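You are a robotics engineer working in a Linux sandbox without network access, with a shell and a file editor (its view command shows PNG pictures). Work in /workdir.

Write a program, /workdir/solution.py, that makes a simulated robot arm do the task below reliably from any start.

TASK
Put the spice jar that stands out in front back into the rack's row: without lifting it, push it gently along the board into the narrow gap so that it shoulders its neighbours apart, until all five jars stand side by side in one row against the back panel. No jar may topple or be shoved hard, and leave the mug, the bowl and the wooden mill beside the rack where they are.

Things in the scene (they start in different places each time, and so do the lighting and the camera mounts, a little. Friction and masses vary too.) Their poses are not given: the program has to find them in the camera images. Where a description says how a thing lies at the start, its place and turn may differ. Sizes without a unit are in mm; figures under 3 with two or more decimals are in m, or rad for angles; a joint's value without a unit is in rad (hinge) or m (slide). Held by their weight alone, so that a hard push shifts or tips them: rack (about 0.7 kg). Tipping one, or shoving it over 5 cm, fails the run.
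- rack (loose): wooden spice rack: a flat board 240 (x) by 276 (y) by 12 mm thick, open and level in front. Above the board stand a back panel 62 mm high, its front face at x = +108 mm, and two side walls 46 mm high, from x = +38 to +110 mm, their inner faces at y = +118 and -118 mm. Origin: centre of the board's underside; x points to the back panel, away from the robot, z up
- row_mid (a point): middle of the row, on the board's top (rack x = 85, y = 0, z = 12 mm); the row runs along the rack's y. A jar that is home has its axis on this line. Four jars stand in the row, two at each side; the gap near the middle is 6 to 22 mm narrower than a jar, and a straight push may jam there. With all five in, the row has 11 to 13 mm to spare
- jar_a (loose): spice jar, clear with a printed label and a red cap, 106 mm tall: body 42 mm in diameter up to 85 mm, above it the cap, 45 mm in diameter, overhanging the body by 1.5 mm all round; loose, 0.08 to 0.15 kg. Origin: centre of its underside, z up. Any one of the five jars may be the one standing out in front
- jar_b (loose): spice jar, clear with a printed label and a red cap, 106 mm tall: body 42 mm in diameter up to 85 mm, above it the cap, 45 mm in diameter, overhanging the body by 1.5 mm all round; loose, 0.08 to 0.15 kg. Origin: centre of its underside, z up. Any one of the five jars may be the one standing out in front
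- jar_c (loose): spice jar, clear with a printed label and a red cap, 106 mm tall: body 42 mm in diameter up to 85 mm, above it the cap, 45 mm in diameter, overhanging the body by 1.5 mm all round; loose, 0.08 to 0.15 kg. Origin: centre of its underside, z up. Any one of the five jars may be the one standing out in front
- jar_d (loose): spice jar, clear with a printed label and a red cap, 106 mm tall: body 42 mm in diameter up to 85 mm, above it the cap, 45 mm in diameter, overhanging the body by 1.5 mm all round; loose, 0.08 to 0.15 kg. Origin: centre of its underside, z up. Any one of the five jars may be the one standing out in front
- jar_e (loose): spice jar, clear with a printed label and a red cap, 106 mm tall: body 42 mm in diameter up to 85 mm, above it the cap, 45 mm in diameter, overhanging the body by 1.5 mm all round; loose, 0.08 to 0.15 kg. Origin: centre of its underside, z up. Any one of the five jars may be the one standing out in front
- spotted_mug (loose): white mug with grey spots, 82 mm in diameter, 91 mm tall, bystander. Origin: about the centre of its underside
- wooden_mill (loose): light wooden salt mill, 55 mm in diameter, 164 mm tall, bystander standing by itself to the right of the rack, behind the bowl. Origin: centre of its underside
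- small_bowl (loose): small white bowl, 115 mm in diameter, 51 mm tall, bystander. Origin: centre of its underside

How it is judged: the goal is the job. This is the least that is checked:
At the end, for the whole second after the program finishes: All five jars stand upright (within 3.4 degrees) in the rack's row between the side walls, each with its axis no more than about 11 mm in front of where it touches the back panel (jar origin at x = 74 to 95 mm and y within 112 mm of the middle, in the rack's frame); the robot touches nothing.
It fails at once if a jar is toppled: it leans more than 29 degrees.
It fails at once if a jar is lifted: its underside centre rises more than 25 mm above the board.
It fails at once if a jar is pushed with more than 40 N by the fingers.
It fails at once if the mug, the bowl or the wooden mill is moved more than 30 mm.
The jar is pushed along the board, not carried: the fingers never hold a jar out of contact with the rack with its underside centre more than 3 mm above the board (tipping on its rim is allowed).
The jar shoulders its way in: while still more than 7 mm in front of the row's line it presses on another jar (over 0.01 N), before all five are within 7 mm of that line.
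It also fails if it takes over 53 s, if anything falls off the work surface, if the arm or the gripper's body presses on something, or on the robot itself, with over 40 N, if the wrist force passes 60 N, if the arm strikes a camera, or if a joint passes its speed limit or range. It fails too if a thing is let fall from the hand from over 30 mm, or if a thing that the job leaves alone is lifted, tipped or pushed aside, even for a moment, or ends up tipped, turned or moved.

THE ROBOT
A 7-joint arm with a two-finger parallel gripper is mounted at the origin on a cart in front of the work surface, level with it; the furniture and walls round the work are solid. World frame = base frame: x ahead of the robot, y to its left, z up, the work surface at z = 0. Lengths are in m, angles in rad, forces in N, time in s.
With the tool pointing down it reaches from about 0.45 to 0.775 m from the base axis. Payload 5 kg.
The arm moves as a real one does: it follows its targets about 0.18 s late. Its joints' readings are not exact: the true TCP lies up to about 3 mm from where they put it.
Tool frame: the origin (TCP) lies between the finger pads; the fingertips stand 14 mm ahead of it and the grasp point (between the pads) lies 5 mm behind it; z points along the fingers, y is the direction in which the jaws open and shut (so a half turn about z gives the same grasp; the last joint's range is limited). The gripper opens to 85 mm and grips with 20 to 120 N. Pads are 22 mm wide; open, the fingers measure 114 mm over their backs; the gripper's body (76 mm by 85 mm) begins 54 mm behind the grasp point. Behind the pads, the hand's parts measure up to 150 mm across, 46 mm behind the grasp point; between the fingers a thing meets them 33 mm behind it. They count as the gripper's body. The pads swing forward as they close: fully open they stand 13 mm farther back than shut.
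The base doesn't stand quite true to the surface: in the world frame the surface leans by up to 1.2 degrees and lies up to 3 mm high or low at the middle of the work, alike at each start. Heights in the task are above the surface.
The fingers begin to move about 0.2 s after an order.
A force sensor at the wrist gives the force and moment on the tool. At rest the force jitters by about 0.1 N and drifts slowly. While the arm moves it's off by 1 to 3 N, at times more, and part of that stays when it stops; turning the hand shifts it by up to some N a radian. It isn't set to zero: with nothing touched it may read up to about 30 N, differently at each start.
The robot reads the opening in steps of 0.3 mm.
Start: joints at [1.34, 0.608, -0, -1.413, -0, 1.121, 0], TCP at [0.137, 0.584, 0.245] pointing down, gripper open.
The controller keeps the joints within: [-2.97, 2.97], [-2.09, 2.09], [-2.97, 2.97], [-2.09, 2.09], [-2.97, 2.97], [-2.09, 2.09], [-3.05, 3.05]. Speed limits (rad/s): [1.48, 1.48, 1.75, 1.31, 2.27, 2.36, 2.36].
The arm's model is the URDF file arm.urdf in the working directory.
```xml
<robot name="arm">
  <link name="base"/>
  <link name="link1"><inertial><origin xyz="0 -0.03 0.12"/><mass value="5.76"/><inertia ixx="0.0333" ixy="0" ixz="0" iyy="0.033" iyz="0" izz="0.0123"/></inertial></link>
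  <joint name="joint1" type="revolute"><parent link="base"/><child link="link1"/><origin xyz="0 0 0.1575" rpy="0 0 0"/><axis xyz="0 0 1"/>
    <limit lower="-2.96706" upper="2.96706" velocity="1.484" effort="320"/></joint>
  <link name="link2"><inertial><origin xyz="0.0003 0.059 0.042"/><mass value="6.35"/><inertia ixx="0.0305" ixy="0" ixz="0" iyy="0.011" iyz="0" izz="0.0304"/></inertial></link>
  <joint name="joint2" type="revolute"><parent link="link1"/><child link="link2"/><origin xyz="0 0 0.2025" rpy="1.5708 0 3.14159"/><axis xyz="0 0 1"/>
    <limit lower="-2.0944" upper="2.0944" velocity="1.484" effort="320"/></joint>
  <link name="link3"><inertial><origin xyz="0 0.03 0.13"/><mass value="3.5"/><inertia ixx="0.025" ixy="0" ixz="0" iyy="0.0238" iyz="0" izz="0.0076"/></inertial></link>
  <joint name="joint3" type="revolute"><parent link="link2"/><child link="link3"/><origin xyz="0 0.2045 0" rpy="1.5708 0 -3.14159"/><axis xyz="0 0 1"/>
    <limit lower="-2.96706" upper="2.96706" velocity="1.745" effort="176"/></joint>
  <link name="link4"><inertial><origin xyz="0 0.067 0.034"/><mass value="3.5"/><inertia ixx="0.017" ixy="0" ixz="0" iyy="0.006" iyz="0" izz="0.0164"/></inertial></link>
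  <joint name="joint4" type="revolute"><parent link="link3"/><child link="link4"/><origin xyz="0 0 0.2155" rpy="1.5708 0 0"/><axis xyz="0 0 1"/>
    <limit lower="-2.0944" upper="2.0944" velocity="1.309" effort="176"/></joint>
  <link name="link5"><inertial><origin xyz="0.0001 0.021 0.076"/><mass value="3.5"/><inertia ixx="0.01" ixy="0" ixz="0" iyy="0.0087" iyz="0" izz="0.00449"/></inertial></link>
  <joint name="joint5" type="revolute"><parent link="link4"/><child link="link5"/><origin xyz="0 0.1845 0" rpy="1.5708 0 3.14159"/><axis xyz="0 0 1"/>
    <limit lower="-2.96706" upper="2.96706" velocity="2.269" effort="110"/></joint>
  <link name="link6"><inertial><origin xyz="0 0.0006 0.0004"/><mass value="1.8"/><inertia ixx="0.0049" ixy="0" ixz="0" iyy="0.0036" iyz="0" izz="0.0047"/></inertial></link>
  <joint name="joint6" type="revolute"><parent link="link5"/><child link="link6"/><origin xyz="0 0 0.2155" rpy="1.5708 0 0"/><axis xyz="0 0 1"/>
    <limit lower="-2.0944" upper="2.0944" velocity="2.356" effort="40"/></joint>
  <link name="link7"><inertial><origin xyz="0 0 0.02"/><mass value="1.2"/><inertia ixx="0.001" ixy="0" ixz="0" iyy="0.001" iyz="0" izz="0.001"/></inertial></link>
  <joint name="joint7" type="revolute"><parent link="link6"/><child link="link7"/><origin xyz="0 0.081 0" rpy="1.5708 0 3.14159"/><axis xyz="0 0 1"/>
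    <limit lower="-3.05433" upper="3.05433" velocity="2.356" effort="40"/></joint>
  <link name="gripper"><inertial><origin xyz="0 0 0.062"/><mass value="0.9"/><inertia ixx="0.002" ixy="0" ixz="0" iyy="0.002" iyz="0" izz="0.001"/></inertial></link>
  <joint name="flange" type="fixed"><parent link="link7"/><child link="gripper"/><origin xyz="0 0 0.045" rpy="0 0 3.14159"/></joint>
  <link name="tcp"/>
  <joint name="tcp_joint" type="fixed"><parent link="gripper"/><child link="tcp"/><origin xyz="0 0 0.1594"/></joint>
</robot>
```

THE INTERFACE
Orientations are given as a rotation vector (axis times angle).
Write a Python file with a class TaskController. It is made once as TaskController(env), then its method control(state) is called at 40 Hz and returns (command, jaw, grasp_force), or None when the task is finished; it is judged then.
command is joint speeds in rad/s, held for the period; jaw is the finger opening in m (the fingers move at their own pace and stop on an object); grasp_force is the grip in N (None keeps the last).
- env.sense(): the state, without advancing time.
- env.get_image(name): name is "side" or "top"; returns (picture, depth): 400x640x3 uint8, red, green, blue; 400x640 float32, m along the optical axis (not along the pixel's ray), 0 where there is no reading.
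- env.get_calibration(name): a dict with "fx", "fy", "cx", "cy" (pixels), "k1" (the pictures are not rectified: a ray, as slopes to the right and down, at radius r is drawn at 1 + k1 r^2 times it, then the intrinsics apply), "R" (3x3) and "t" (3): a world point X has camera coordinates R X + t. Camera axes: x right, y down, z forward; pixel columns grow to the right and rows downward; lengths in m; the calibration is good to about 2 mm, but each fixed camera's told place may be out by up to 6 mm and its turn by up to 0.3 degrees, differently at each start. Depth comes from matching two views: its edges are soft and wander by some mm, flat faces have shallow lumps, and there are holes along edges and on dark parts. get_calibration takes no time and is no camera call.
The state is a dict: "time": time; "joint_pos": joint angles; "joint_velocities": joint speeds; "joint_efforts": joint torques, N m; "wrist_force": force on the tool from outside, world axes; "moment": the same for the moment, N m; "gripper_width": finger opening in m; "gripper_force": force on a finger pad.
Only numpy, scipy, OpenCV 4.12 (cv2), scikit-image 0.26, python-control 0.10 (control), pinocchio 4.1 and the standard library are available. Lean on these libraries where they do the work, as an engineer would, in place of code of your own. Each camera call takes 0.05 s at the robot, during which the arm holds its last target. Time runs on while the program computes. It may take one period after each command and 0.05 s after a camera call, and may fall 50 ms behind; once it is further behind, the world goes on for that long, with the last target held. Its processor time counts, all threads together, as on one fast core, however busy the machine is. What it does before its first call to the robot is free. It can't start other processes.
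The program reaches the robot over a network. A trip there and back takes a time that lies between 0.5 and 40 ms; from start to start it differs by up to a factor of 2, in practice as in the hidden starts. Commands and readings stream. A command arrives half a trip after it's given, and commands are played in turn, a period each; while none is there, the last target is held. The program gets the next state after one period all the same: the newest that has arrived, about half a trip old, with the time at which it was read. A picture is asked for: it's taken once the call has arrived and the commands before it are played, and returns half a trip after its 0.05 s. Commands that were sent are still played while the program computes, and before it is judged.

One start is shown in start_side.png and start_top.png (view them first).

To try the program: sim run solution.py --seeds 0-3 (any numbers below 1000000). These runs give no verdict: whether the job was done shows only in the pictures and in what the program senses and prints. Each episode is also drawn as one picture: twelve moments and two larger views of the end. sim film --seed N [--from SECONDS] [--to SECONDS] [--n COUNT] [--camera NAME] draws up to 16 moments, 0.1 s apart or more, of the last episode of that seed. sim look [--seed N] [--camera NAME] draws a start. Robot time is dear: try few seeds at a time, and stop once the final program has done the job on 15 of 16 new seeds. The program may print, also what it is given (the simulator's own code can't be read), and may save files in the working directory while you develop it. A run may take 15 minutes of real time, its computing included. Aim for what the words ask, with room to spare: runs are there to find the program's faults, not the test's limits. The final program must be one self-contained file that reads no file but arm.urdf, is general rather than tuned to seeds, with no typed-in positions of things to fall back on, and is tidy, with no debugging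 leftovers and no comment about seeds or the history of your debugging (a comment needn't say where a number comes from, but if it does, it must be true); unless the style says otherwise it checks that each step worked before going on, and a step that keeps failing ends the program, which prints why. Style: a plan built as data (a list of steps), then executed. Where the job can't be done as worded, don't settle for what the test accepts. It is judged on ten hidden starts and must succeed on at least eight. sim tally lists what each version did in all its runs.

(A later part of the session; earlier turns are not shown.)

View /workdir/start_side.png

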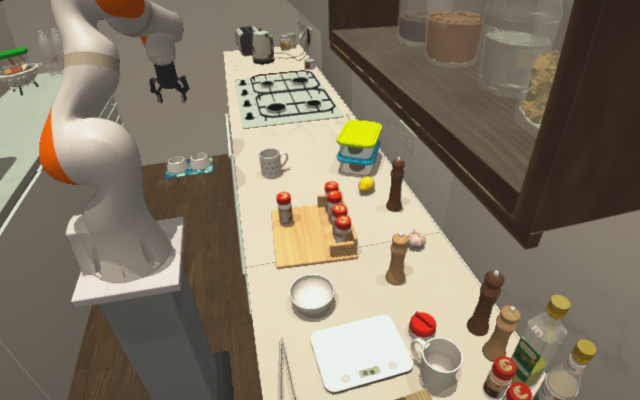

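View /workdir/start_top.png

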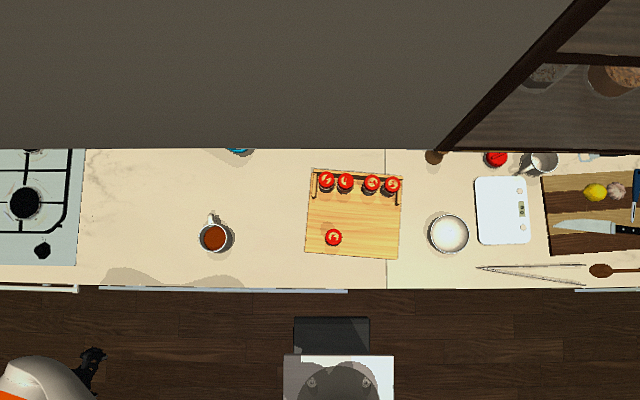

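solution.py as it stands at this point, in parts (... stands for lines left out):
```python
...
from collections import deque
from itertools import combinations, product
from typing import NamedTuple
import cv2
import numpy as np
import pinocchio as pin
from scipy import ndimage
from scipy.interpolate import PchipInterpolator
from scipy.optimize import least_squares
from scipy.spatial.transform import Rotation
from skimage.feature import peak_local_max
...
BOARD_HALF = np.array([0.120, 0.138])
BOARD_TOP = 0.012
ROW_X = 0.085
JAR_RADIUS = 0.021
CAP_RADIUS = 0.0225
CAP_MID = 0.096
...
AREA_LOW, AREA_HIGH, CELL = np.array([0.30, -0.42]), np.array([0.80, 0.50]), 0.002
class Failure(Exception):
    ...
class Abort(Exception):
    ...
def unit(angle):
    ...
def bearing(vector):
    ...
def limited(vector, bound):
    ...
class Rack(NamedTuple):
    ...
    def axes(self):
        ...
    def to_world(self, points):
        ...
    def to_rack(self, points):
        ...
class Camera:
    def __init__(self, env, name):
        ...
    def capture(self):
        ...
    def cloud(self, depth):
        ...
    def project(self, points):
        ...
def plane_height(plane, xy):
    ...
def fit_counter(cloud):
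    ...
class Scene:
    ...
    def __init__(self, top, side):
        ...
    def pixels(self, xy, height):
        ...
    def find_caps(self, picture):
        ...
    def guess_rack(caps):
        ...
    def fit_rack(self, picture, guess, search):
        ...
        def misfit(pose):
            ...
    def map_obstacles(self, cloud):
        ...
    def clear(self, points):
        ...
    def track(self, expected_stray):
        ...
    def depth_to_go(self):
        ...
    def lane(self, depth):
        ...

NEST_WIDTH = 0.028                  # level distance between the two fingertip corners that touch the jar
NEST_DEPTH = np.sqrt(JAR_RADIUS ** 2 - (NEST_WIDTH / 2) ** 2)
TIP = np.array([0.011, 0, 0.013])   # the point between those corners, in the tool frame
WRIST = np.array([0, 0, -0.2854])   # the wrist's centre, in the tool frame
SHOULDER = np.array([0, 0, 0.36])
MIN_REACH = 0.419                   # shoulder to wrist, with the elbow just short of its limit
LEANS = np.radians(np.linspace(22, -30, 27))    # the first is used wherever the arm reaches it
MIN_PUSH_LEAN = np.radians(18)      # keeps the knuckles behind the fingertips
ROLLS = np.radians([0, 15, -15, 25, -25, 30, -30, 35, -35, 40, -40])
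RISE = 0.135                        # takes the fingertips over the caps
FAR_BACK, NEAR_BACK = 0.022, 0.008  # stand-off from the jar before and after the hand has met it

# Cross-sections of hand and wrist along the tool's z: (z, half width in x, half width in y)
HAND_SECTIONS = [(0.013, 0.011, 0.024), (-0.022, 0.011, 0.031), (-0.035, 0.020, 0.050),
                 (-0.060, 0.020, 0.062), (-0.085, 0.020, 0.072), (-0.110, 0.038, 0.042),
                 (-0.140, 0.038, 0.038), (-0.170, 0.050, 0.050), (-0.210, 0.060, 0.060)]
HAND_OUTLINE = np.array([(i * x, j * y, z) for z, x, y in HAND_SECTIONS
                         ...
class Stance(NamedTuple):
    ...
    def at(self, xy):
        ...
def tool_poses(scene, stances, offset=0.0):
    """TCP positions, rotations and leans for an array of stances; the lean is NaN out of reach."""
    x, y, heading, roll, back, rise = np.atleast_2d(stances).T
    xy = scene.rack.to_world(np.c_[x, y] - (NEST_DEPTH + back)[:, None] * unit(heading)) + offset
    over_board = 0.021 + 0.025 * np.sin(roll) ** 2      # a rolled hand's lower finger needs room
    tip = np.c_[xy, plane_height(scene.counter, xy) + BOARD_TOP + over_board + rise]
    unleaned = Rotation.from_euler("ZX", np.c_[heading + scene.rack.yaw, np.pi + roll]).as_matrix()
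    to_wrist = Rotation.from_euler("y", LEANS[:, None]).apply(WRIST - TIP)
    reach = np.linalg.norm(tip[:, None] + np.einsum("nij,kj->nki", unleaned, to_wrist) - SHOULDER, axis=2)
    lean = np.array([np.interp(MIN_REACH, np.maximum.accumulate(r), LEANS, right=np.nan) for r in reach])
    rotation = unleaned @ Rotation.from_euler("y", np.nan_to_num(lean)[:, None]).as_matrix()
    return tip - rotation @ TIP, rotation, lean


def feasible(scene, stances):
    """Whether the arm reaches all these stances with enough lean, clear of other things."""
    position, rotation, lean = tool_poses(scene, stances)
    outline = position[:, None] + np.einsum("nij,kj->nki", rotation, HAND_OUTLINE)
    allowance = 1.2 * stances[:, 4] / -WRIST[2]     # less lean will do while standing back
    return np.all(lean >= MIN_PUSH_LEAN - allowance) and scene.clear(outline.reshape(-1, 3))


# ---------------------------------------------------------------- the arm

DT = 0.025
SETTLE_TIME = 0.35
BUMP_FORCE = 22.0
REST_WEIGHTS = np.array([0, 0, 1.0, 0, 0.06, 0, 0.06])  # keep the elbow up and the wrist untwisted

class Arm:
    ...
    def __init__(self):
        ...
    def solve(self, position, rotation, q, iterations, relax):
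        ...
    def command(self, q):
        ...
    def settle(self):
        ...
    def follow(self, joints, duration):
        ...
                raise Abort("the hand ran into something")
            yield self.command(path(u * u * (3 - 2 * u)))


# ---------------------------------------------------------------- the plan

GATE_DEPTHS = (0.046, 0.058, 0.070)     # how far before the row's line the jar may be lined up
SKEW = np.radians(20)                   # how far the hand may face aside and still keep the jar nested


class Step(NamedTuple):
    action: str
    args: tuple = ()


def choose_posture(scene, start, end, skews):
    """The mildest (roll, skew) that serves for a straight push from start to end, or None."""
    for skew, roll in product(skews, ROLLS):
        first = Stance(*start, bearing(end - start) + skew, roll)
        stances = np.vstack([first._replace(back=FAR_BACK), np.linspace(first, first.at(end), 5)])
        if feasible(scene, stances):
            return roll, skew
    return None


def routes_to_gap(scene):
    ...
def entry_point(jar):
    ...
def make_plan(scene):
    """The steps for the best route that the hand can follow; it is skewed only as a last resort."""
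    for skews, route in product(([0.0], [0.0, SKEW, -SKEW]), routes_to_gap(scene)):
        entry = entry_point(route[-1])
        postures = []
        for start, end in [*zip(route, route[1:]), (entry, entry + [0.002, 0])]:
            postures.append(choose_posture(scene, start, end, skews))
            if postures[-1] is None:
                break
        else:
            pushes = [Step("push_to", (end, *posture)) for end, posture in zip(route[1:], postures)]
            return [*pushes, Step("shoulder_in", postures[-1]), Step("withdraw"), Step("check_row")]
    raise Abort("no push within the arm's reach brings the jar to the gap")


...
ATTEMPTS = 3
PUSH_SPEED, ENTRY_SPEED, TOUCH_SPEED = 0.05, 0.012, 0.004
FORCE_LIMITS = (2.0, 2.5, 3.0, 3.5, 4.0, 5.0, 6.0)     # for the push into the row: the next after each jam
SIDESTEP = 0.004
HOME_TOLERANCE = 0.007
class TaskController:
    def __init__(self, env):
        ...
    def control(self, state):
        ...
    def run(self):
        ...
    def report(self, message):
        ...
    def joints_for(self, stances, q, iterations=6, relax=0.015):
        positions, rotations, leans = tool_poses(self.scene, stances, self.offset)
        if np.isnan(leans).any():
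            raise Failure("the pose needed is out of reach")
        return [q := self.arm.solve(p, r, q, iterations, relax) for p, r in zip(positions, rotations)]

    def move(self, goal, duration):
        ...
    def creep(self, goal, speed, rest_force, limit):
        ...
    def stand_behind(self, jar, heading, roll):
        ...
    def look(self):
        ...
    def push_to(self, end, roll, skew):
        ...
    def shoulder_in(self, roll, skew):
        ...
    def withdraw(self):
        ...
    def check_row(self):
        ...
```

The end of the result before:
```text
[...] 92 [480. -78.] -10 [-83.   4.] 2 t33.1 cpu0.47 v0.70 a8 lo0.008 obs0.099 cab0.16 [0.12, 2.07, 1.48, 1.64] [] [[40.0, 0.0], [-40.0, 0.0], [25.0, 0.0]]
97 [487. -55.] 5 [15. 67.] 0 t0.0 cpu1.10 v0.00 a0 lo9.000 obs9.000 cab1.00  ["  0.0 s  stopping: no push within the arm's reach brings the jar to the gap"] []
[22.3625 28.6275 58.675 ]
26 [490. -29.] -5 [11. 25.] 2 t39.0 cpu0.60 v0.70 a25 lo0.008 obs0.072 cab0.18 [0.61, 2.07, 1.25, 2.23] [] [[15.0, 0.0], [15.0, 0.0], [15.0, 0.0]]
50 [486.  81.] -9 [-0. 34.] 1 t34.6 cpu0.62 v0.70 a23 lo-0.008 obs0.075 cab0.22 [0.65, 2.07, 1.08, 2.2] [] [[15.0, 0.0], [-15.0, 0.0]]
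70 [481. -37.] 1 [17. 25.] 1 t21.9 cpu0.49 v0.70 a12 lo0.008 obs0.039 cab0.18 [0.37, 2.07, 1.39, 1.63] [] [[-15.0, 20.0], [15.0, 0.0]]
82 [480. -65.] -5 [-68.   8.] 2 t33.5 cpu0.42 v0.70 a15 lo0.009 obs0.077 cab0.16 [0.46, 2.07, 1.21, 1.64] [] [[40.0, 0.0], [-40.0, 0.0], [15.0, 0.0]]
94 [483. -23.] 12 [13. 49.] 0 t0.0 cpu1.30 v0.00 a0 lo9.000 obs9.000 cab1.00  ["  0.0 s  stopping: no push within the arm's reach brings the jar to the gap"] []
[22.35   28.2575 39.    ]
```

```bash
cd /workdir; cat >> mc.py <<'E'
if len(sys.argv)>3:
    np.set_printoptions(precision=2,suppress=True);print(o)
    for k in range(60,len(qs),24):print(k*DT,qs[k])
E
OMP_NUM_THREADS=1 python mc.py 1 23 v | tail -95 | head -70;OMP_NUM_THREADS=1 python mc.py 2 51 v | tail -64 | head -45
```

```text
18 [481.  21.] 1 [ 11. -63.] 0 t0.0 cpu0.69 v0.00 a0 lo9.000 obs9.000 cab1.00  ["  0.0 s  stopping: no push within the arm's reach brings the jar to the gap"] []
22 [483. 132.] 2 [-27.  76.] 1 t51.5 cpu0.49 v0.74 a23 lo0.008 obs0.073 cab0.25 [0.63, 2.07, 1.15, 2.25] [] [[15.0, 0.0], [-15.0, 0.0]]
[22.025 29.76  51.5  ]
  0.0 s  push_to
 32.3 s  shoulder_in
 47.8 s  withdraw
 51.1 s  check_row
 51.5 s  done: all five jars stand in the row

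1.5 [ 1.03  0.44 -0.2  -1.95 -0.51  0.66  1.87]
2.1 [ 0.97  0.41 -0.24 -2.05 -0.61  0.57  2.24]
2.7 [ 0.97  0.41 -0.24 -2.05 -0.61  0.57  2.24]
3.3000000000000003 [ 0.97  0.41 -0.24 -2.05 -0.61  0.57  2.24]
3.9000000000000004 [ 0.98  0.41 -0.25 -2.05 -0.61  0.56  2.24]
4.5 [ 0.98  0.42 -0.25 -2.05 -0.61  0.56  2.24]
5.1000000000000005 [ 0.98  0.42 -0.25 -2.05 -0.61  0.56  2.24]
5.7 [ 0.99  0.43 -0.26 -2.05 -0.61  0.55  2.24]
6.300000000000001 [ 0.99  0.43 -0.27 -2.05 -0.61  0.54  2.24]
6.9 [ 1.    0.44 -0.27 -2.06 -0.61  0.54  2.25]
7.5 [ 1.01  0.44 -0.28 -2.06 -0.61  0.53  2.25]
8.1 [ 1.01  0.45 -0.29 -2.06 -0.6   0.52  2.25]
8.700000000000001 [ 1.02  0.46 -0.3  -2.06 -0.6   0.51  2.25]
9.3 [ 1.03  0.47 -0.32 -2.06 -0.59  0.5   2.25]
9.9 [ 1.05  0.48 -0.33 -2.06 -0.59  0.48  2.25]
10.5 [ 1.06  0.49 -0.35 -2.06 -0.58  0.47  2.24]
11.100000000000001 [ 1.07  0.5  -0.36 -2.06 -0.57  0.46  2.24]
11.700000000000001 [ 1.08  0.52 -0.38 -2.07 -0.56  0.44  2.23]
12.3 [ 1.1   0.53 -0.4  -2.07 -0.54  0.43  2.22]
12.9 [ 1.11  0.54 -0.41 -2.07 -0.53  0.42  2.21]
13.5 [ 1.13  0.56 -0.43 -2.07 -0.51  0.4   2.2 ]
14.100000000000001 [ 1.15  0.58 -0.46 -2.07 -0.49  0.39  2.19]
14.700000000000001 [ 1.16  0.59 -0.47 -2.07 -0.46  0.37  2.17]
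15.3 [ 0.78  0.55 -0.19 -2.07 -0.21  0.35  1.78]
15.9 [ 0.3   0.51  0.18 -2.07  0.1   0.33  1.27]
16.5 [ 0.31  0.51  0.16 -2.07  0.16  0.32  1.21]
17.1 [ 0.34  0.52  0.13 -2.07  0.2   0.31  1.17]
17.7 [ 0.36  0.53  0.11 -2.07  0.25  0.31  1.12]
18.3 [ 0.38  0.54  0.08 -2.07  0.29  0.3   1.09]
18.900000000000002 [ 0.75  0.62 -0.22 -2.07  0.16  0.28  1.38]
19.5 [ 1.26  0.73 -0.61 -2.07 -0.04  0.26  1.83]
20.1 [ 1.28  0.74 -0.63 -2.07 -0.08  0.25  1.88]
20.700000000000003 [ 1.27  0.75 -0.61 -2.07 -0.1   0.24  1.9 ]
21.3 [ 1.27  0.75 -0.61 -2.07 -0.1   0.24  1.9 ]
21.900000000000002 [ 1.27  0.76 -0.61 -2.07 -0.09  0.23  1.89]
22.5 [ 1.27  0.77 -0.61 -2.07 -0.07  0.22  1.89]
23.1 [ 1.27  0.78 -0.61 -2.06 -0.06  0.22  1.88]
23.700000000000003 [ 1.27  0.79 -0.61 -2.06 -0.04  0.21  1.86]
24.3 [ 1.27  0.8  -0.61 -2.06 -0.02  0.2   1.85]
24.900000000000002 [ 1.27  0.81 -0.61 -2.06 -0.01  0.2   1.84]
25.5 [ 1.27  0.81 -0.61 -2.06  0.    0.2   1.83]
26.1 [ 1.27  0.82 -0.61 -2.06  0.02  0.19  1.82]
26.700000000000003 [ 1.28  0.82 -0.61 -2.06  0.02  0.19  1.82]
27.3 [ 1.28  0.82 -0.61 -2.06  0.03  0.19  1.81]
27.900000000000002 [ 1.28  0.83 -0.61 -2.06  0.04  0.19  1.81]
28.5 [ 1.28  0.83 -0.61 -2.06  0.04  0.19  1.8 ]
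29.1 [ 1.24  0.83 -0.62 -2.06  0.1   0.17  1.71]
29.700000000000003 [ 1.2   0.83 -0.61 -2.07  0.12  0.15  1.66]
30.3 [ 1.1   0.82 -0.59 -2.07  0.18  0.12  1.52]
30.900000000000002 [ 1.04  0.82 -0.58 -2.06  0.22  0.1   1.43]
31.5 [ 1.03  0.82 -0.58 -2.07  0.24  0.09  1.39]
32.1 [ 0.98  0.81 -0.57 -2.07  0.3   0.08  1.3 ]
32.7 [ 0.98  0.81 -0.57 -2.07  0.3   0.08  1.3 ]
33.300000000000004 [ 0.99  0.81 -0.57 -2.07  0.3   0.08  1.3 ]
33.9 [ 0.99  0.81 -0.57 -2.07  0.3   0.08  1.31]
34.5 [ 0.95  0.8  -0.54 -2.07  0.29  0.08  1.29]
35.1 [ 0.82  0.74 -0.43 -2.07  0.28  0.09  1.23]
35.7 [ 0.79  0.73 -0.4  -2.07  0.27  0.09  1.21]
36.300000000000004 [ 0.78  0.73 -0.39 -2.07  0.27  0.09  1.21]
36.9 [ 0.89  0.77 -0.48 -2.07  0.26  0.09  1.25]
37.5 [ 0.85  0.75 -0.43 -2.06 -0.18  0.16  1.26]
50 [486.  81.] -9 [-0. 34.] 1 t34.6 cpu0.47 v0.70 a23 lo-0.008 obs0.075 cab0.22 [0.65, 2.07, 1.08, 2.2] [] [[15.0, 0.0], [-15.0, 0.0]]
[22.925 29.05  39.   ]
  0.0 s  push_to
 13.1 s  shoulder_in
 30.9 s  withdraw
 34.3 s  check_row
 34.6 s  done: all five jars stand in the row

1.5 [ 0.84  0.43 -0.2  -1.97 -0.54  0.62  1.88]
2.1 [ 0.75  0.41 -0.23 -2.06 -0.63  0.53  2.19]
2.7 [ 0.76  0.41 -0.24 -2.06 -0.63  0.53  2.19]
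3.3000000000000003 [ 0.77  0.42 -0.25 -2.06 -0.63  0.51  2.2 ]
3.9000000000000004 [ 0.79  0.45 -0.28 -2.07 -0.63  0.49  2.2 ]
4.5 [ 0.47  0.41 -0.09 -2.07 -0.19  0.4   1.64]
5.1000000000000005 [ 0.42  0.43 -0.08 -2.07 -0.01  0.37  1.43]
5.7 [ 0.38  0.46 -0.07 -2.07  0.11  0.35  1.3 ]
6.300000000000001 [ 0.36  0.49 -0.06 -2.07  0.2   0.33  1.19]
6.9 [ 0.34  0.52 -0.06 -2.07  0.27  0.31  1.1 ]
7.5 [ 0.33  0.55 -0.05 -2.07  0.33  0.28  1.04]
8.1 [ 0.33  0.58 -0.05 -2.07  0.38  0.26  0.99]
8.700000000000001 [ 0.33  0.6  -0.05 -2.07  0.41  0.23  0.96]
9.3 [ 0.33  0.62 -0.05 -2.07  0.44  0.21  0.94]
9.9 [ 0.54  0.7  -0.21 -2.07  0.42  0.18  1.07]
10.5 [ 0.99  0.82 -0.56 -2.07  0.35  0.16  1.39]
11.100000000000001 [ 1.06  0.83 -0.62 -2.07  0.16  0.14  1.62]
11.700000000000001 [ 1.    0.83 -0.6  -2.07  0.17  0.12  1.56]
12.3 [ 0.92  0.82 -0.58 -2.07  0.23  0.1   1.43]
12.9 [ 0.88  0.82 -0.57 -2.06  0.26  0.09  1.38]
13.5 [ 0.9   0.82 -0.58 -2.06  0.25  0.1   1.4 ]
14.100000000000001 [ 0.91  0.81 -0.59 -2.07  0.23  0.11  1.43]
14.700000000000001 [ 0.62  0.67 -0.36 -2.07  0.14  0.14  1.33]
15.3 [ 0.55  0.61 -0.29 -2.07  0.03  0.19  1.4 ]
15.9 [ 0.52  0.55 -0.25 -2.07 -0.1   0.24  1.51]
16.5 [ 0.53  0.5  -0.24 -2.07 -0.25  0.3   1.66]
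17.1 [ 0.6   0.47 -0.25 -2.07 -0.44  0.36  1.88]
17.7 [ 0.68  0.45 -0.27 -2.07 -0.63  0.43  2.11]
18.3 [ 0.65  0.42 -0.23 -2.06 -0.64  0.47  2.11]
18.900000000000002 [ 0.64  0.41 -0.21 -2.06 -0.64  0.49  2.1 ]
19.5 [ 0.48  0.39 -0.07 -2.05 -0.57  0.58  1.43]
20.1 [ 0.48  0.4  -0.05 -2.07 -0.7   0.63  1.11]
20.700000000000003 [ 0.52  0.6  -0.11 -2.07 -0.88  0.45  1.33]
21.3 [ 0.56  0.73 -0.17 -2.06 -1.08  0.36  1.58]
21.900000000000002 [ 0.55  0.73 -0.17 -2.05 -1.07  0.36  1.56]
22.5 [ 0.54  0.74 -0.16 -2.03 -1.05  0.37  1.54]
23.1 [ 0.53  0.74 -0.14 -2.01 -1.04  0.38  1.51]
```

```bash
cd /workdir; python - <<'E'
s=open('solution.py').read()
def rep(a,b):
    global s
    assert s.count(a)==1,a
    s=s.replace(a,b)
rep('''LEANS = np.radians(np.linspace(22, -30, 27))    # the first is used wherever the arm reaches it
MIN_PUSH_LEAN = np.radians(18)      # keeps the knuckles behind the fingertips
''','''LEAN = np.radians(22)               # backwards, to keep the knuckles off the jar
TILTS = np.radians(np.linspace(0, 45, 16))      # away from the base, where the wrist would come too close
MAX_PUSH_TILT = np.radians(4)
''')
a=s.index('    """TCP positions, rotations and leans');b=s.index('# ---------------------------------------------------------------- the arm')
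s=s[:a]+'''    """TCP positions and rotations for an array of stances, and the tilt each needs (NaN: out of reach)."""
    x, y, heading, roll, back, rise = np.atleast_2d(stances).T
    xy = scene.rack.to_world(np.c_[x, y] - (NEST_DEPTH + back)[:, None] * unit(heading)) + offset
    over_board = 0.021 + 0.025 * np.sin(roll) ** 2      # a rolled hand's lower finger needs room
    tip = np.c_[xy, plane_height(scene.counter, xy) + BOARD_TOP + over_board + rise]
    hand = Rotation.from_euler("ZXY", np.c_[heading + scene.rack.yaw, np.pi + roll, np.full_like(x, LEAN)])
    to_wrist = hand.apply(WRIST - TIP)
    axis = np.cross([0, 0, 1], tip + to_wrist)
    axis /= np.linalg.norm(axis, axis=1, keepdims=True)
    tilted = Rotation.from_rotvec((axis[:, None] * TILTS[:, None]).reshape(-1, 3))
    wrists = tip[:, None] + tilted.apply(np.repeat(to_wrist, len(TILTS), axis=0)).reshape(len(tip), -1, 3)
    reaches = np.maximum.accumulate(np.linalg.norm(wrists - SHOULDER, axis=2), axis=1)
    tilt = np.array([np.interp(MIN_REACH, reach, TILTS, right=np.nan) for reach in reaches])
    rotation = (Rotation.from_rotvec(axis * np.nan_to_num(tilt)[:, None]) * hand).as_matrix()
    return tip - rotation @ TIP, rotation, tilt


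def feasible(scene, stances):
    """Whether the arm reaches all these stances with little tilt, clear of other things."""
    position, rotation, tilt = tool_poses(scene, stances)
    outline = position[:, None] + np.einsum("nij,kj->nki", rotation, HAND_OUTLINE)
    allowance = 1.2 * stances[:, 4] / -WRIST[2]     # more tilt does no harm while standing back
    return np.all(tilt <= MAX_PUSH_TILT + allowance) and scene.clear(outline.reshape(-1, 3))


'''+s[b:]
rep("positions, rotations, leans =","positions, rotations, tilts =")
rep("np.isnan(leans)","np.isnan(tilts)")
rep("[0.0, SKEW, -SKEW])","[0.0, SKEW, -SKEW])")
open('solution.py','w').write(s)
E
for s in 0 1 2; do OMP_NUM_THREADS=1 python mc.py $s 100 > mc$s.txt 2>&1 & done; wait; cat mc?.txt
```

```text
26 [483.   1.] 10 [17. 59.] 0 t0.0 cpu1.28 v0.00 a0 lo9.000 obs9.000 cab1.00  ["  0.0 s  stopping: no push within the arm's reach brings the jar to the gap"] []
35 [475. -44.] 0 [ 5. 61.] 2 t27.2 cpu0.97 v0.70 a6 lo0.008 obs0.056 cab0.17 [0.37, 2.07, 1.36, 1.8] [] [[0.0, 20.0], [-15.0, 20.0], [25.0, 0.0]]
44 [500. 144.] 2 [-7. 82.] 1 t19.7 cpu0.75 v0.69 a19 lo0.008 obs0.066 cab0.22 [0.53, 2.07, 0.88, 1.99] [] [[15.0, 20.0], [0.0, 0.0]]
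[21.95  27.23  32.175]
18 [481.  21.] 1 [ 11. -63.] 2 t26.2 cpu0.82 v0.70 a10 lo0.007 obs0.017 cab0.16 [0.62, 2.07, 1.44, 2.29] [] [[-15.0, -20.0], [15.0, -20.0], [-25.0, 0.0]]
29 [484. 180.] -14 [-10. -34.] 1 t18.0 cpu0.99 v0.67 a26 lo0.007 obs0.073 cab0.23 [0.35, 2.07, 1.11, 1.61] [] [[-25.0, -20.0], [0.0, 0.0]]
31 [476. 136.] 4 [-6. 87.] 0 t0.0 cpu2.08 v0.00 a0 lo9.000 obs9.000 cab1.00  ["  0.0 s  stopping: no push within the arm's reach brings the jar to the gap"] []
32 [499.  91.] -13 [ 12. -32.] 0 t0.0 cpu1.58 v0.00 a0 lo9.000 obs9.000 cab1.00  ["  0.0 s  stopping: no push within the arm's reach brings the jar to the gap"] []
36 [480.  71.] -13 [ -4. -49.] 2 t25.8 cpu0.97 v0.70 a11 lo0.007 obs0.024 cab0.17 [0.17, 2.07, 1.08, 1.62] [] [[25.0, -20.0], [-25.0, -20.0], [-15.0, 0.0]]
60 [478. -64.] 0 [ 8. 54.] 2 t25.1 cpu0.85 v0.70 a7 lo0.008 obs0.029 cab0.17 [0.38, 2.07, 1.33, 1.76] [] [[0.0, 20.0], [-15.0, 20.0], [15.0, 0.0]]
84 [476. 182.] -13 [  8. -74.] 0 t0.0 cpu1.23 v0.00 a0 lo9.000 obs9.000 cab1.00  ["  0.0 s  stopping: no push within the arm's reach brings the jar to the gap"] []
92 [480. -78.] -10 [-83.   4.] 2 t33.9 cpu0.72 v0.70 a7 lo0.008 obs0.099 cab0.17 [0.11, 2.07, 1.49, 1.64] [] [[40.0, 0.0], [-40.0, 0.0], [25.0, 0.0]]
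97 [487. -55.] 5 [15. 67.] 0 t0.0 cpu1.04 v0.00 a0 lo9.000 obs9.000 cab1.00  ["  0.0 s  stopping: no push within the arm's reach brings the jar to the gap"] []
[21.875 28.125 33.875]
56 [475. -48.] 13 [-71.  15.] 2 t33.1 cpu0.83 v0.70 a14 lo0.008 obs0.005 cab0.16 [0.18, 2.07, 1.27, 1.64] [] [[40.0, 0.0], [-35.0, 0.0], [15.0, 0.0]]
70 [481. -37.] 1 [17. 25.] 1 t22.1 cpu0.73 v0.70 a7 lo0.008 obs0.039 cab0.18 [0.33, 2.07, 1.39, 1.63] [] [[-15.0, 20.0], [15.0, 0.0]]
94 [483. -23.] 12 [13. 49.] 0 t0.0 cpu1.54 v0.00 a0 lo9.000 obs9.000 cab1.00  ["  0.0 s  stopping: no push within the arm's reach brings the jar to the gap"] []
[22.1375 27.63   33.1   ]
```

```bash
cd /workdir; python - <<'E'
s=open('solution.py').read()
def rep(a,b):
    global s
    assert s.count(a)==1,a
    s=s.replace(a,b)
rep("MAX_PUSH_TILT = np.radians(4)\n","PUSH_TILT = np.radians(4)           # the tilt that a push should stay within\n")
rep("def feasible(scene, stances):","def feasible(scene, stances, max_tilt=PUSH_TILT):")
rep("tilt <= MAX_PUSH_TILT + allowance","tilt <= max_tilt + allowance")
rep("def choose_posture(scene, start, end, skews):","def choose_posture(scene, start, end, skews, max_tilt):")
rep("        if feasible(scene, stances):","        if feasible(scene, stances, max_tilt):")
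rep("keep the jar nested\n","""keep the jar nested
# The skews and the tilt allowed; each entry is tried only if those before it give no route
LEEWAYS = [([0.0], PUSH_TILT), ([0.0, SKEW, -SKEW], PUSH_TILT), ([0.0, SKEW, -SKEW], 2 * PUSH_TILT)]
""")
rep("that the hand can follow; it is skewed only as a last resort.","that the hand can follow.")
rep("for skews, route in product(([0.0], [0.0, SKEW, -SKEW]), routes_to_gap(scene)):","for leeway, route in product(LEEWAYS, routes_to_gap(scene)):")
rep("choose_posture(scene, start, end, skews))","choose_posture(scene, start, end, *leeway))")
open('solution.py','w').write(s)
E
for s in 0 1 2; do OMP_NUM_THREADS=1 python mc.py $s 100 > mc$s.txt 2>&1 & done; wait; cat mc?.txt | cut -c1-220
cat > part_dbg.py <<'E'

np.set_printoptions(precision=1,suppress=True,linewidth=220)
_S=Scene.__init__
def _i(s,*a):
    _S(s,*a);r=s.rack;print('  survey rack',r.origin*1e3,round(np.degrees(r.yaw),1),'jar',s.stray*1e3,'rowx',s.row[:,0]*1e3,'y',s.row[:,1]*1e3)
Scene.__init__=_i
_L=TaskController.look
def _l(c):
    yield from _L(c)
    s=c.scene
    print('  t%.1f'%c.arm.state['time'],'jar',s.stray*1e3,'hand',np.array(c.stance[:2])*1e3,'rowx',s.row[:,0]*1e3,'y',s.row[:,1]*1e3,'off',c.offset*1e3,'hd/roll/tilt',np.degrees([*c.stance[2:4],tool_poses(s,c.stance,c.offset)[2][0]]).round(),'F',round(c.__dict__.pop('fm',0),1))
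TaskController.look=_l
_C=TaskController.creep
def _c(c,goal,speed,rest,limit):
    g=_C(c,goal,speed,rest,limit);c.fm=0
    while True:
        try: x=next(g)
        except StopIteration as e: return e.value
        c.fm=max(c.fm,np.linalg.norm((c.arm.state['wrist_force']-rest)[:2]));yield x
TaskController.creep=_c
E
cat solution.py part_dbg.py > dev.py; sim run dev.py --seeds 3,12,17,38
```

```text
26 [483.   1.] 10 [17. 59.] 0 t0.0 cpu2.02 v0.00 a0 lo9.000 obs9.000 cab1.00  ["  0.0 s  stopping: no push within the arm's reach brings the jar to the gap"] []
35 [475. -44.] 0 [ 5. 61.] 2 t27.2 cpu0.97 v0.70 a6 lo0.008 obs0.056 cab0.17 [0.37, 2.07, 1.36, 1.8] [] [[0.0, 20.0], [-15.0, 20.0], [25.0, 0.0]]
44 [500. 144.] 2 [-7. 82.] 1 t19.7 cpu1.07 v0.69 a19 lo0.008 obs0.066 cab0.22 [0.53, 2.07, 0.88, 1.99] [] [[15.0, 20.0], [0.0, 0.0]]
[21.95  27.23  32.175]
18 [481.  21.] 1 [ 11. -63.] 2 t26.2 cpu0.92 v0.70 a10 lo0.007 obs0.017 cab0.16 [0.62, 2.07, 1.44, 2.29] [] [[-15.0, -20.0], [15.0, -20.0], [-25.0, 0.0]]
29 [484. 180.] -14 [-10. -34.] 1 t18.0 cpu1.01 v0.67 a26 lo0.007 obs0.073 cab0.23 [0.35, 2.07, 1.11, 1.61] [] [[-25.0, -20.0], [0.0, 0.0]]
31 [476. 136.] 4 [-6. 87.] 0 t0.0 cpu3.12 v0.00 a0 lo9.000 obs9.000 cab1.00  ["  0.0 s  stopping: no push within the arm's reach brings the jar to the gap"] []
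32 [499.  91.] -13 [ 12. -32.] 1 t19.5 cpu1.91 v0.70 a23 lo0.009 obs0.038 cab0.18 [0.33, 2.07, 1.32, 1.58] [] [[15.0, -20.0], [0.0, 0.0]]
36 [480.  71.] -13 [ -4. -49.] 2 t25.8 cpu1.08 v0.70 a11 lo0.007 obs0.024 cab0.17 [0.17, 2.07, 1.08, 1.62] [] [[25.0, -20.0], [-25.0, -20.0], [-15.0, 0.0]]
60 [478. -64.] 0 [ 8. 54.] 2 t25.1 cpu0.81 v0.70 a7 lo0.008 obs0.029 cab0.17 [0.38, 2.07, 1.33, 1.76] [] [[0.0, 20.0], [-15.0, 20.0], [15.0, 0.0]]
84 [476. 182.] -13 [  8. -74.] 0 t0.0 cpu1.64 v0.00 a0 lo9.000 obs9.000 cab1.00  ["  0.0 s  stopping: no push within the arm's reach brings the jar to the gap"] []
92 [480. -78.] -10 [-83.   4.] 2 t33.9 cpu0.57 v0.70 a7 lo0.008 obs0.099 cab0.17 [0.11, 2.07, 1.49, 1.64] [] [[40.0, 0.0], [-40.0, 0.0], [25.0, 0.0]]
97 [487. -55.] 5 [15. 67.] 0 t0.0 cpu2.61 v0.00 a0 lo9.000 obs9.000 cab1.00  ["  0.0 s  stopping: no push within the arm's reach brings the jar to the gap"] []
[21.875 28.125 33.875]
56 [475. -48.] 13 [-71.  15.] 2 t33.1 cpu0.64 v0.70 a14 lo0.008 obs0.005 cab0.16 [0.18, 2.07, 1.27, 1.64] [] [[40.0, 0.0], [-35.0, 0.0], [15.0, 0.0]]
70 [481. -37.] 1 [17. 25.] 1 t22.1 cpu0.56 v0.70 a7 lo0.008 obs0.039 cab0.18 [0.33, 2.07, 1.39, 1.63] [] [[-15.0, 20.0], [15.0, 0.0]]
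94 [483. -23.] 12 [13. 49.] 0 t0.0 cpu2.18 v0.00 a0 lo9.000 obs9.000 cab1.00  ["  0.0 s  stopping: no push within the arm's reach brings the jar to the gap"] []
[22.1375 27.63   33.1   ]
seed 3: ran (21.59 s, 0.15 s of it while the program computed)
  peaks (forces smoothed over 0.04 s; joint_speed as a share of its limit): {'wrist_N': 3.84, 'joint_speed': 0.59}
  printed:
      survey rack [477.3  81.3] 2.4 jar [-71.4  34.6] rowx [82.7 83.1 84.2 81.7] y [-91.8 -37.6  34.3  91.3]
      0.1 s  push_to
      t5.9 jar [6.6 3.3] hand [5.9 9.2] rowx [82.7 83.1 84.2 81.7] y [-91.8 -37.6  34.3  91.3] off [0. 0.] hd/roll/tilt [-18. -25.   0.] F 0
      t7.3 jar [38.9 -1.7] hand [39.  -1.7] rowx [82.7 83.1 84.2 81.7] y [-91.9 -37.6  34.3  91.3] off [-1.   5.9] hd/roll/tilt [-18. -25.   0.] F 0
      7.3 s  shoulder_in
      t11.2 jar [54.8 -3. ] hand [54.9 -1.7] rowx [82.7 83.4 84.5 81.7] y [-91.9 -37.9  34.7  91.3] off [-0.9  6. ] hd/roll/tilt [  0. -15.   0.] F 0.9
      t13.0 jar [70.9 -0.1] hand [70.9  0.9] rowx [82.7 86.7 86.9 81.6] y [-92.  -42.3  41.5  91.5] off [-0.9  6. ] hd/roll/tilt [  0. -15.   0.] F 0.9
      t14.2 jar [80.8 -0.3] hand [80.5  0.8] rowx [82.7 86.6 86.9 81.7] y [-92.2 -44.5  43.7  91.6] off [-0.9  6. ] hd/roll/tilt [  0. -15.   0.] F 1.1
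      t16.4 jar [86.3 -0.4] hand [83.1  0.8] rowx [82.9 86.7 87.  82.3] y [-92.2 -44.9  44.1  91.6] off [-0.9  6. ] hd/roll/tilt [  0. -15.   0.] F 2.3
     16.4 s  withdraw
     19.8 s  check_row
      survey rack [477.5  81.3] 2.4 jar [81.7 91.6] rowx [82.7 86.5 86.1 86.8] y [-92.2 -44.9  -0.4  44.1]
     20.2 s  done: all five jars stand in the row
seed 12: ran (21.61 s, 0.27 s of it while the program computed)
  peaks (forces smoothed over 0.04 s; joint_speed as a share of its limit): {'wrist_N': 3.65, 'joint_speed': 0.68}
  printed:
      survey rack [528.4 222.5] -9.3 jar [-40.6  60.5] rowx [83.7 82.3 85.8 83.5] y [-91.1 -40.3  40.7  91.1]
      0.2 s  push_to
      t5.9 jar [17.1 20.7] hand [15.1 18.3] rowx [83.7 82.3 85.8 83.5] y [-91.1 -40.3  40.7  91.1] off [0. 0.] hd/roll/tilt [-37.   0.   0.] F 0
      t7.2 jar [39.2  0.1] hand [39.   0.2] rowx [83.7 82.3 85.8 83.5] y [-91.1 -40.3  40.7  91.1] off [-2.3 -2. ] hd/roll/tilt [-37.   0.   0.] F 0
      7.2 s  shoulder_in
      t11.2 jar [56.2  0.2] hand [55.2  0.2] rowx [83.7 82.6 86.  83.4] y [-91.1 -40.6  40.9  91.1] off [-2.6 -1.9] hd/roll/tilt [0. 0. 0.] F 0.8
      t13.0 jar [72.9 -0.2] hand [72.2  0. ] rowx [83.7 84.7 87.  83.7] y [-91.2 -43.3  42.6  91.4] off [-2.6 -1.9] hd/roll/tilt [0. 0. 0.] F 0.8
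      t14.1 jar [81.9  0. ] hand [80.8  0.3] rowx [83.7 85.5 86.9 83.7] y [-91.2 -44.3  44.7  91.6] off [-2.6 -1.9] hd/roll/tilt [0. 0. 0.] F 0.8
      t16.4 jar [87.6 -0.1] hand [83.7  0.4] rowx [83.8 85.6 87.2 83.8] y [-91.2 -44.3  44.9  91.6] off [-2.6 -1.9] hd/roll/tilt [0. 0. 0.] F 2.4
     16.4 s  withdraw
     19.8 s  check_row
      survey rack [528.5 222.4] -9.3 jar [ 83.6 -91.2] rowx [85.4 87.4 86.7 83.7] y [-44.4  -0.1  44.8  91.5]
     20.2 s  done: all five jars stand in the row
seed 17: ran (25.4 s, 0.12 s of it while the program computed)
  peaks (forces smoothed over 0.04 s; joint_speed as a share of its limit): {'wrist_N': 4.61, 'joint_speed': 0.69}
  printed:
      survey rack [514.4 -67.2] -3.8 jar [-85.6  39.4] rowx [85.3 83.4 85.8 83.9] y [-94.2 -36.4  32.3  89.9]
      0.1 s  push_to
      t6.0 jar [-2.  11.6] hand [ 1.6 10.4] rowx [85.3 83.4 85.7 83.8] y [-94.2 -36.4  32.3  89.9] off [0. 0.] hd/roll/tilt [-18. -35.   0.] F 0
      t7.6 jar [39.4 -2.4] hand [39.  -2.1] rowx [85.3 83.4 85.7 83.8] y [-94.2 -36.4  32.3  89.9] off [ 3.5 -1.4] hd/roll/tilt [-18. -35.   0.] F 0
      7.6 s  shoulder_in
      t13.0 jar [54.3 -3.6] hand [55.4 -2. ] rowx [85.3 84.8 86.  83.8] y [-94.2 -37.2  32.6  89.9] off [ 3.1 -1.1] hd/roll/tilt [0. 0. 0.] F 0.8
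      t14.8 jar [70.6 -2.6] hand [71.4 -0.6] rowx [85.3 87.4 87.5 83.8] y [-94.4 -44.   39.1  89.9] off [ 3.1 -1.1] hd/roll/tilt [0. 0. 0.] F 1.0
      t16.1 jar [82.1 -2.4] hand [82.9 -0.2] rowx [85.4 87.8 87.3 83.8] y [-94.7 -46.7  42.1  90.1] off [ 3.1 -1.1] hd/roll/tilt [0. 0. 0.] F 1.0
      t19.6 jar [88.3 -2.1] hand [85.9 -0.1] rowx [85.6 87.6 87.6 84. ] y [-94.6 -46.7  42.8  90.2] off [ 3.1 -1.1] hd/roll/tilt [0. 0. 0.] F 2.4
     19.6 s  withdraw
     23.6 s  check_row
      survey rack [514.5 -67.2] -3.8 jar [83.8 90.3] rowx [85.5 87.5 88.1 87.5] y [-94.5 -46.6  -2.1  42.8]
     24.0 s  done: all five jars stand in the row
seed 38: ran (29.75 s, 0.28 s of it while the program computed)
  peaks (forces smoothed over 0.04 s; joint_speed as a share of its limit): {'wrist_N': 3.74, 'joint_speed': 0.69}
  printed:
      survey rack [485.3 -77.5] 3.7 jar [-24.3  95.7] rowx [83.6 84.6 83.5 85.4] y [-94.4 -38.9  36.2  88.8]
      0.0 s  push_to
      t5.7 jar [-10.   45.2] hand [-15.1  44. ] rowx [83.5 84.6 83.5 85.3] y [-94.3 -38.9  36.2  88.8] off [0. 0.] hd/roll/tilt [-80.   0.   0.] F 0
      t6.9 jar [-11.4  21.9] hand [-11.2  21.9] rowx [83.5 84.6 83.5 85.3] y [-94.3 -38.9  36.2  88.8] off [-5.  -1.5] hd/roll/tilt [-80.   0.   0.] F 0
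      6.9 s  push_to
      t10.5 jar [39.6 -1. ] hand [39.  -1.4] rowx [83.5 84.6 83.4 85.3] y [-94.3 -38.9  36.2  88.8] off [-4.9 -1.4] hd/roll/tilt [-25. -25.   0.] F 0
     10.5 s  shoulder_in
      t18.2 jar [53.7 -4.5] hand [55.6 -1.3] rowx [83.5 85.  83.6 85.4] y [-94.3 -39.3  36.3  88.8] off [-5.5 -1.9] hd/roll/tilt [ 0. 15.  0.] F 0.8
      t20.0 jar [69.9 -2.8] hand [71.6  0.7] rowx [83.5 87.4 86.4 85.4] y [-94.4 -44.2  39.3  88.9] off [-5.5 -1.9] hd/roll/tilt [ 0. 15.  0.] F 1.0
      t21.4 jar [82.  -2.5] hand [83.4  0.8] rowx [83.4 87.4 86.2 85.4] y [-94.7 -47.1  41.8  89.1] off [-5.5 -1.9] hd/roll/tilt [ 0. 15.  0.] F 0.7
      t23.6 jar [86.5 -2.4] hand [84.7  0.6] rowx [83.6 87.5 86.3 85.5] y [-94.7 -47.3  42.5  89. ] off [-5.5 -1.9] hd/roll/tilt [ 0. 15.  0.] F 2.2
     23.6 s  withdraw
     28.0 s  check_row
      survey rack [485.4 -77.5] 3.7 jar [ 83.6 -94.7] rowx [87.4 86.3 86.2 85.3] y [-47.2  -2.3  42.5  89.1]
     28.3 s  done: all five jars stand in the row
seed 3 drawn, picture: /workdir/pics/film_13_3.png
seed 12 drawn, picture: /workdir/pics/film_13_12.png
seed 17 drawn, picture: /workdir/pics/film_13_17.png
seed 38 drawn, picture: /workdir/pics/film_13_38.png
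4 run
```

View /workdir/pics/film_13_38.png

```bash
cd /workdir; f=$(sim film --seed 17 --from 3 --to 9 --n 4 --camera side); echo $f; cp $(echo $f | grep -o '/workdir[^ ]*png') pics/v1.png
```

View /workdir/pics/v1.png

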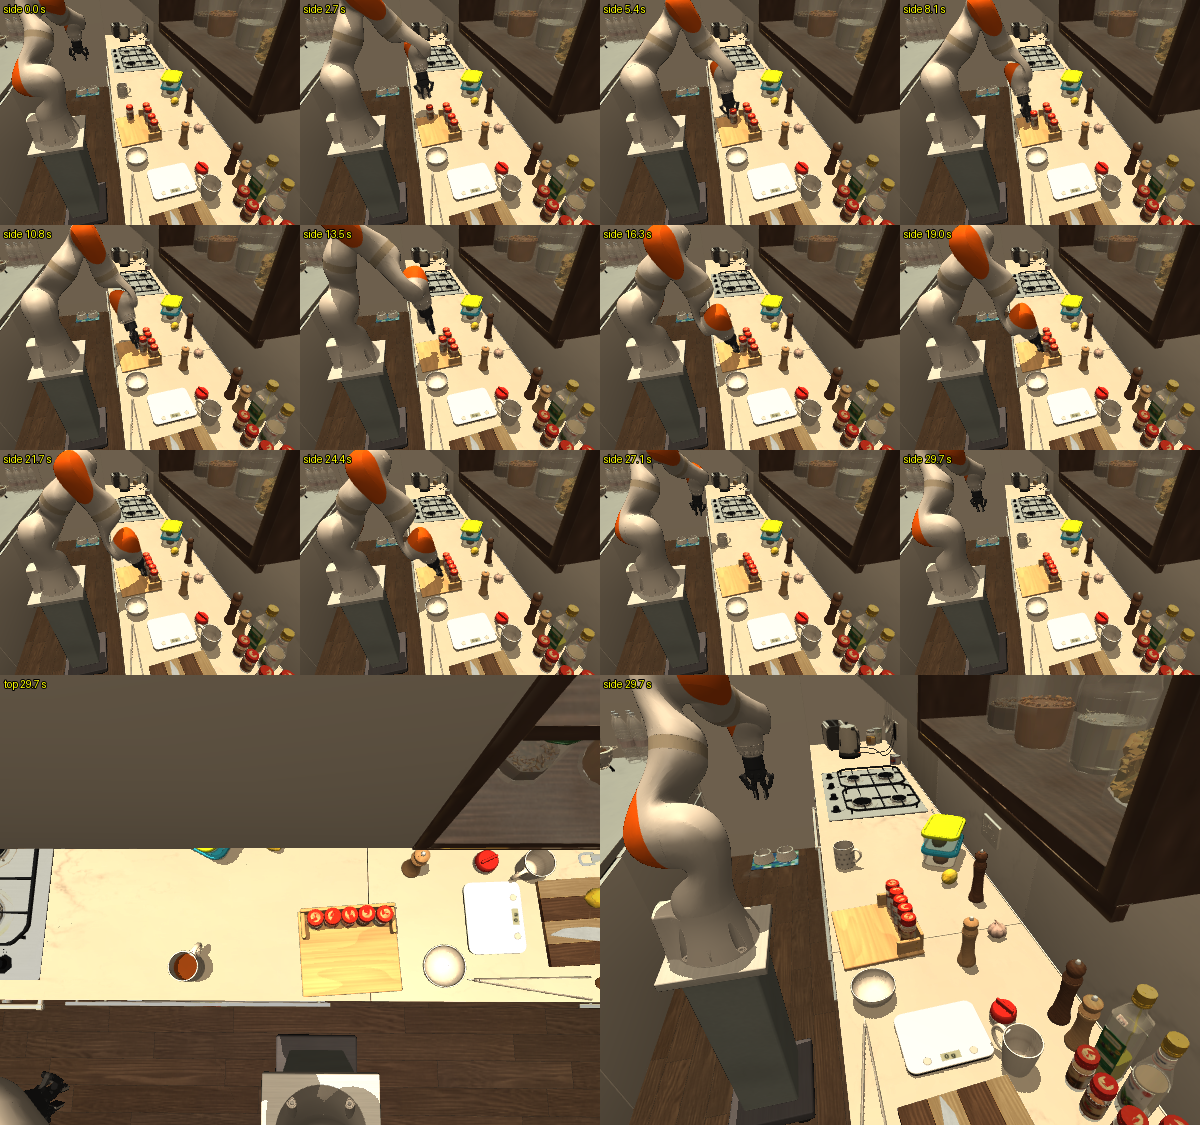

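```text
picture: /workdir/pics/part_0_17.png
```

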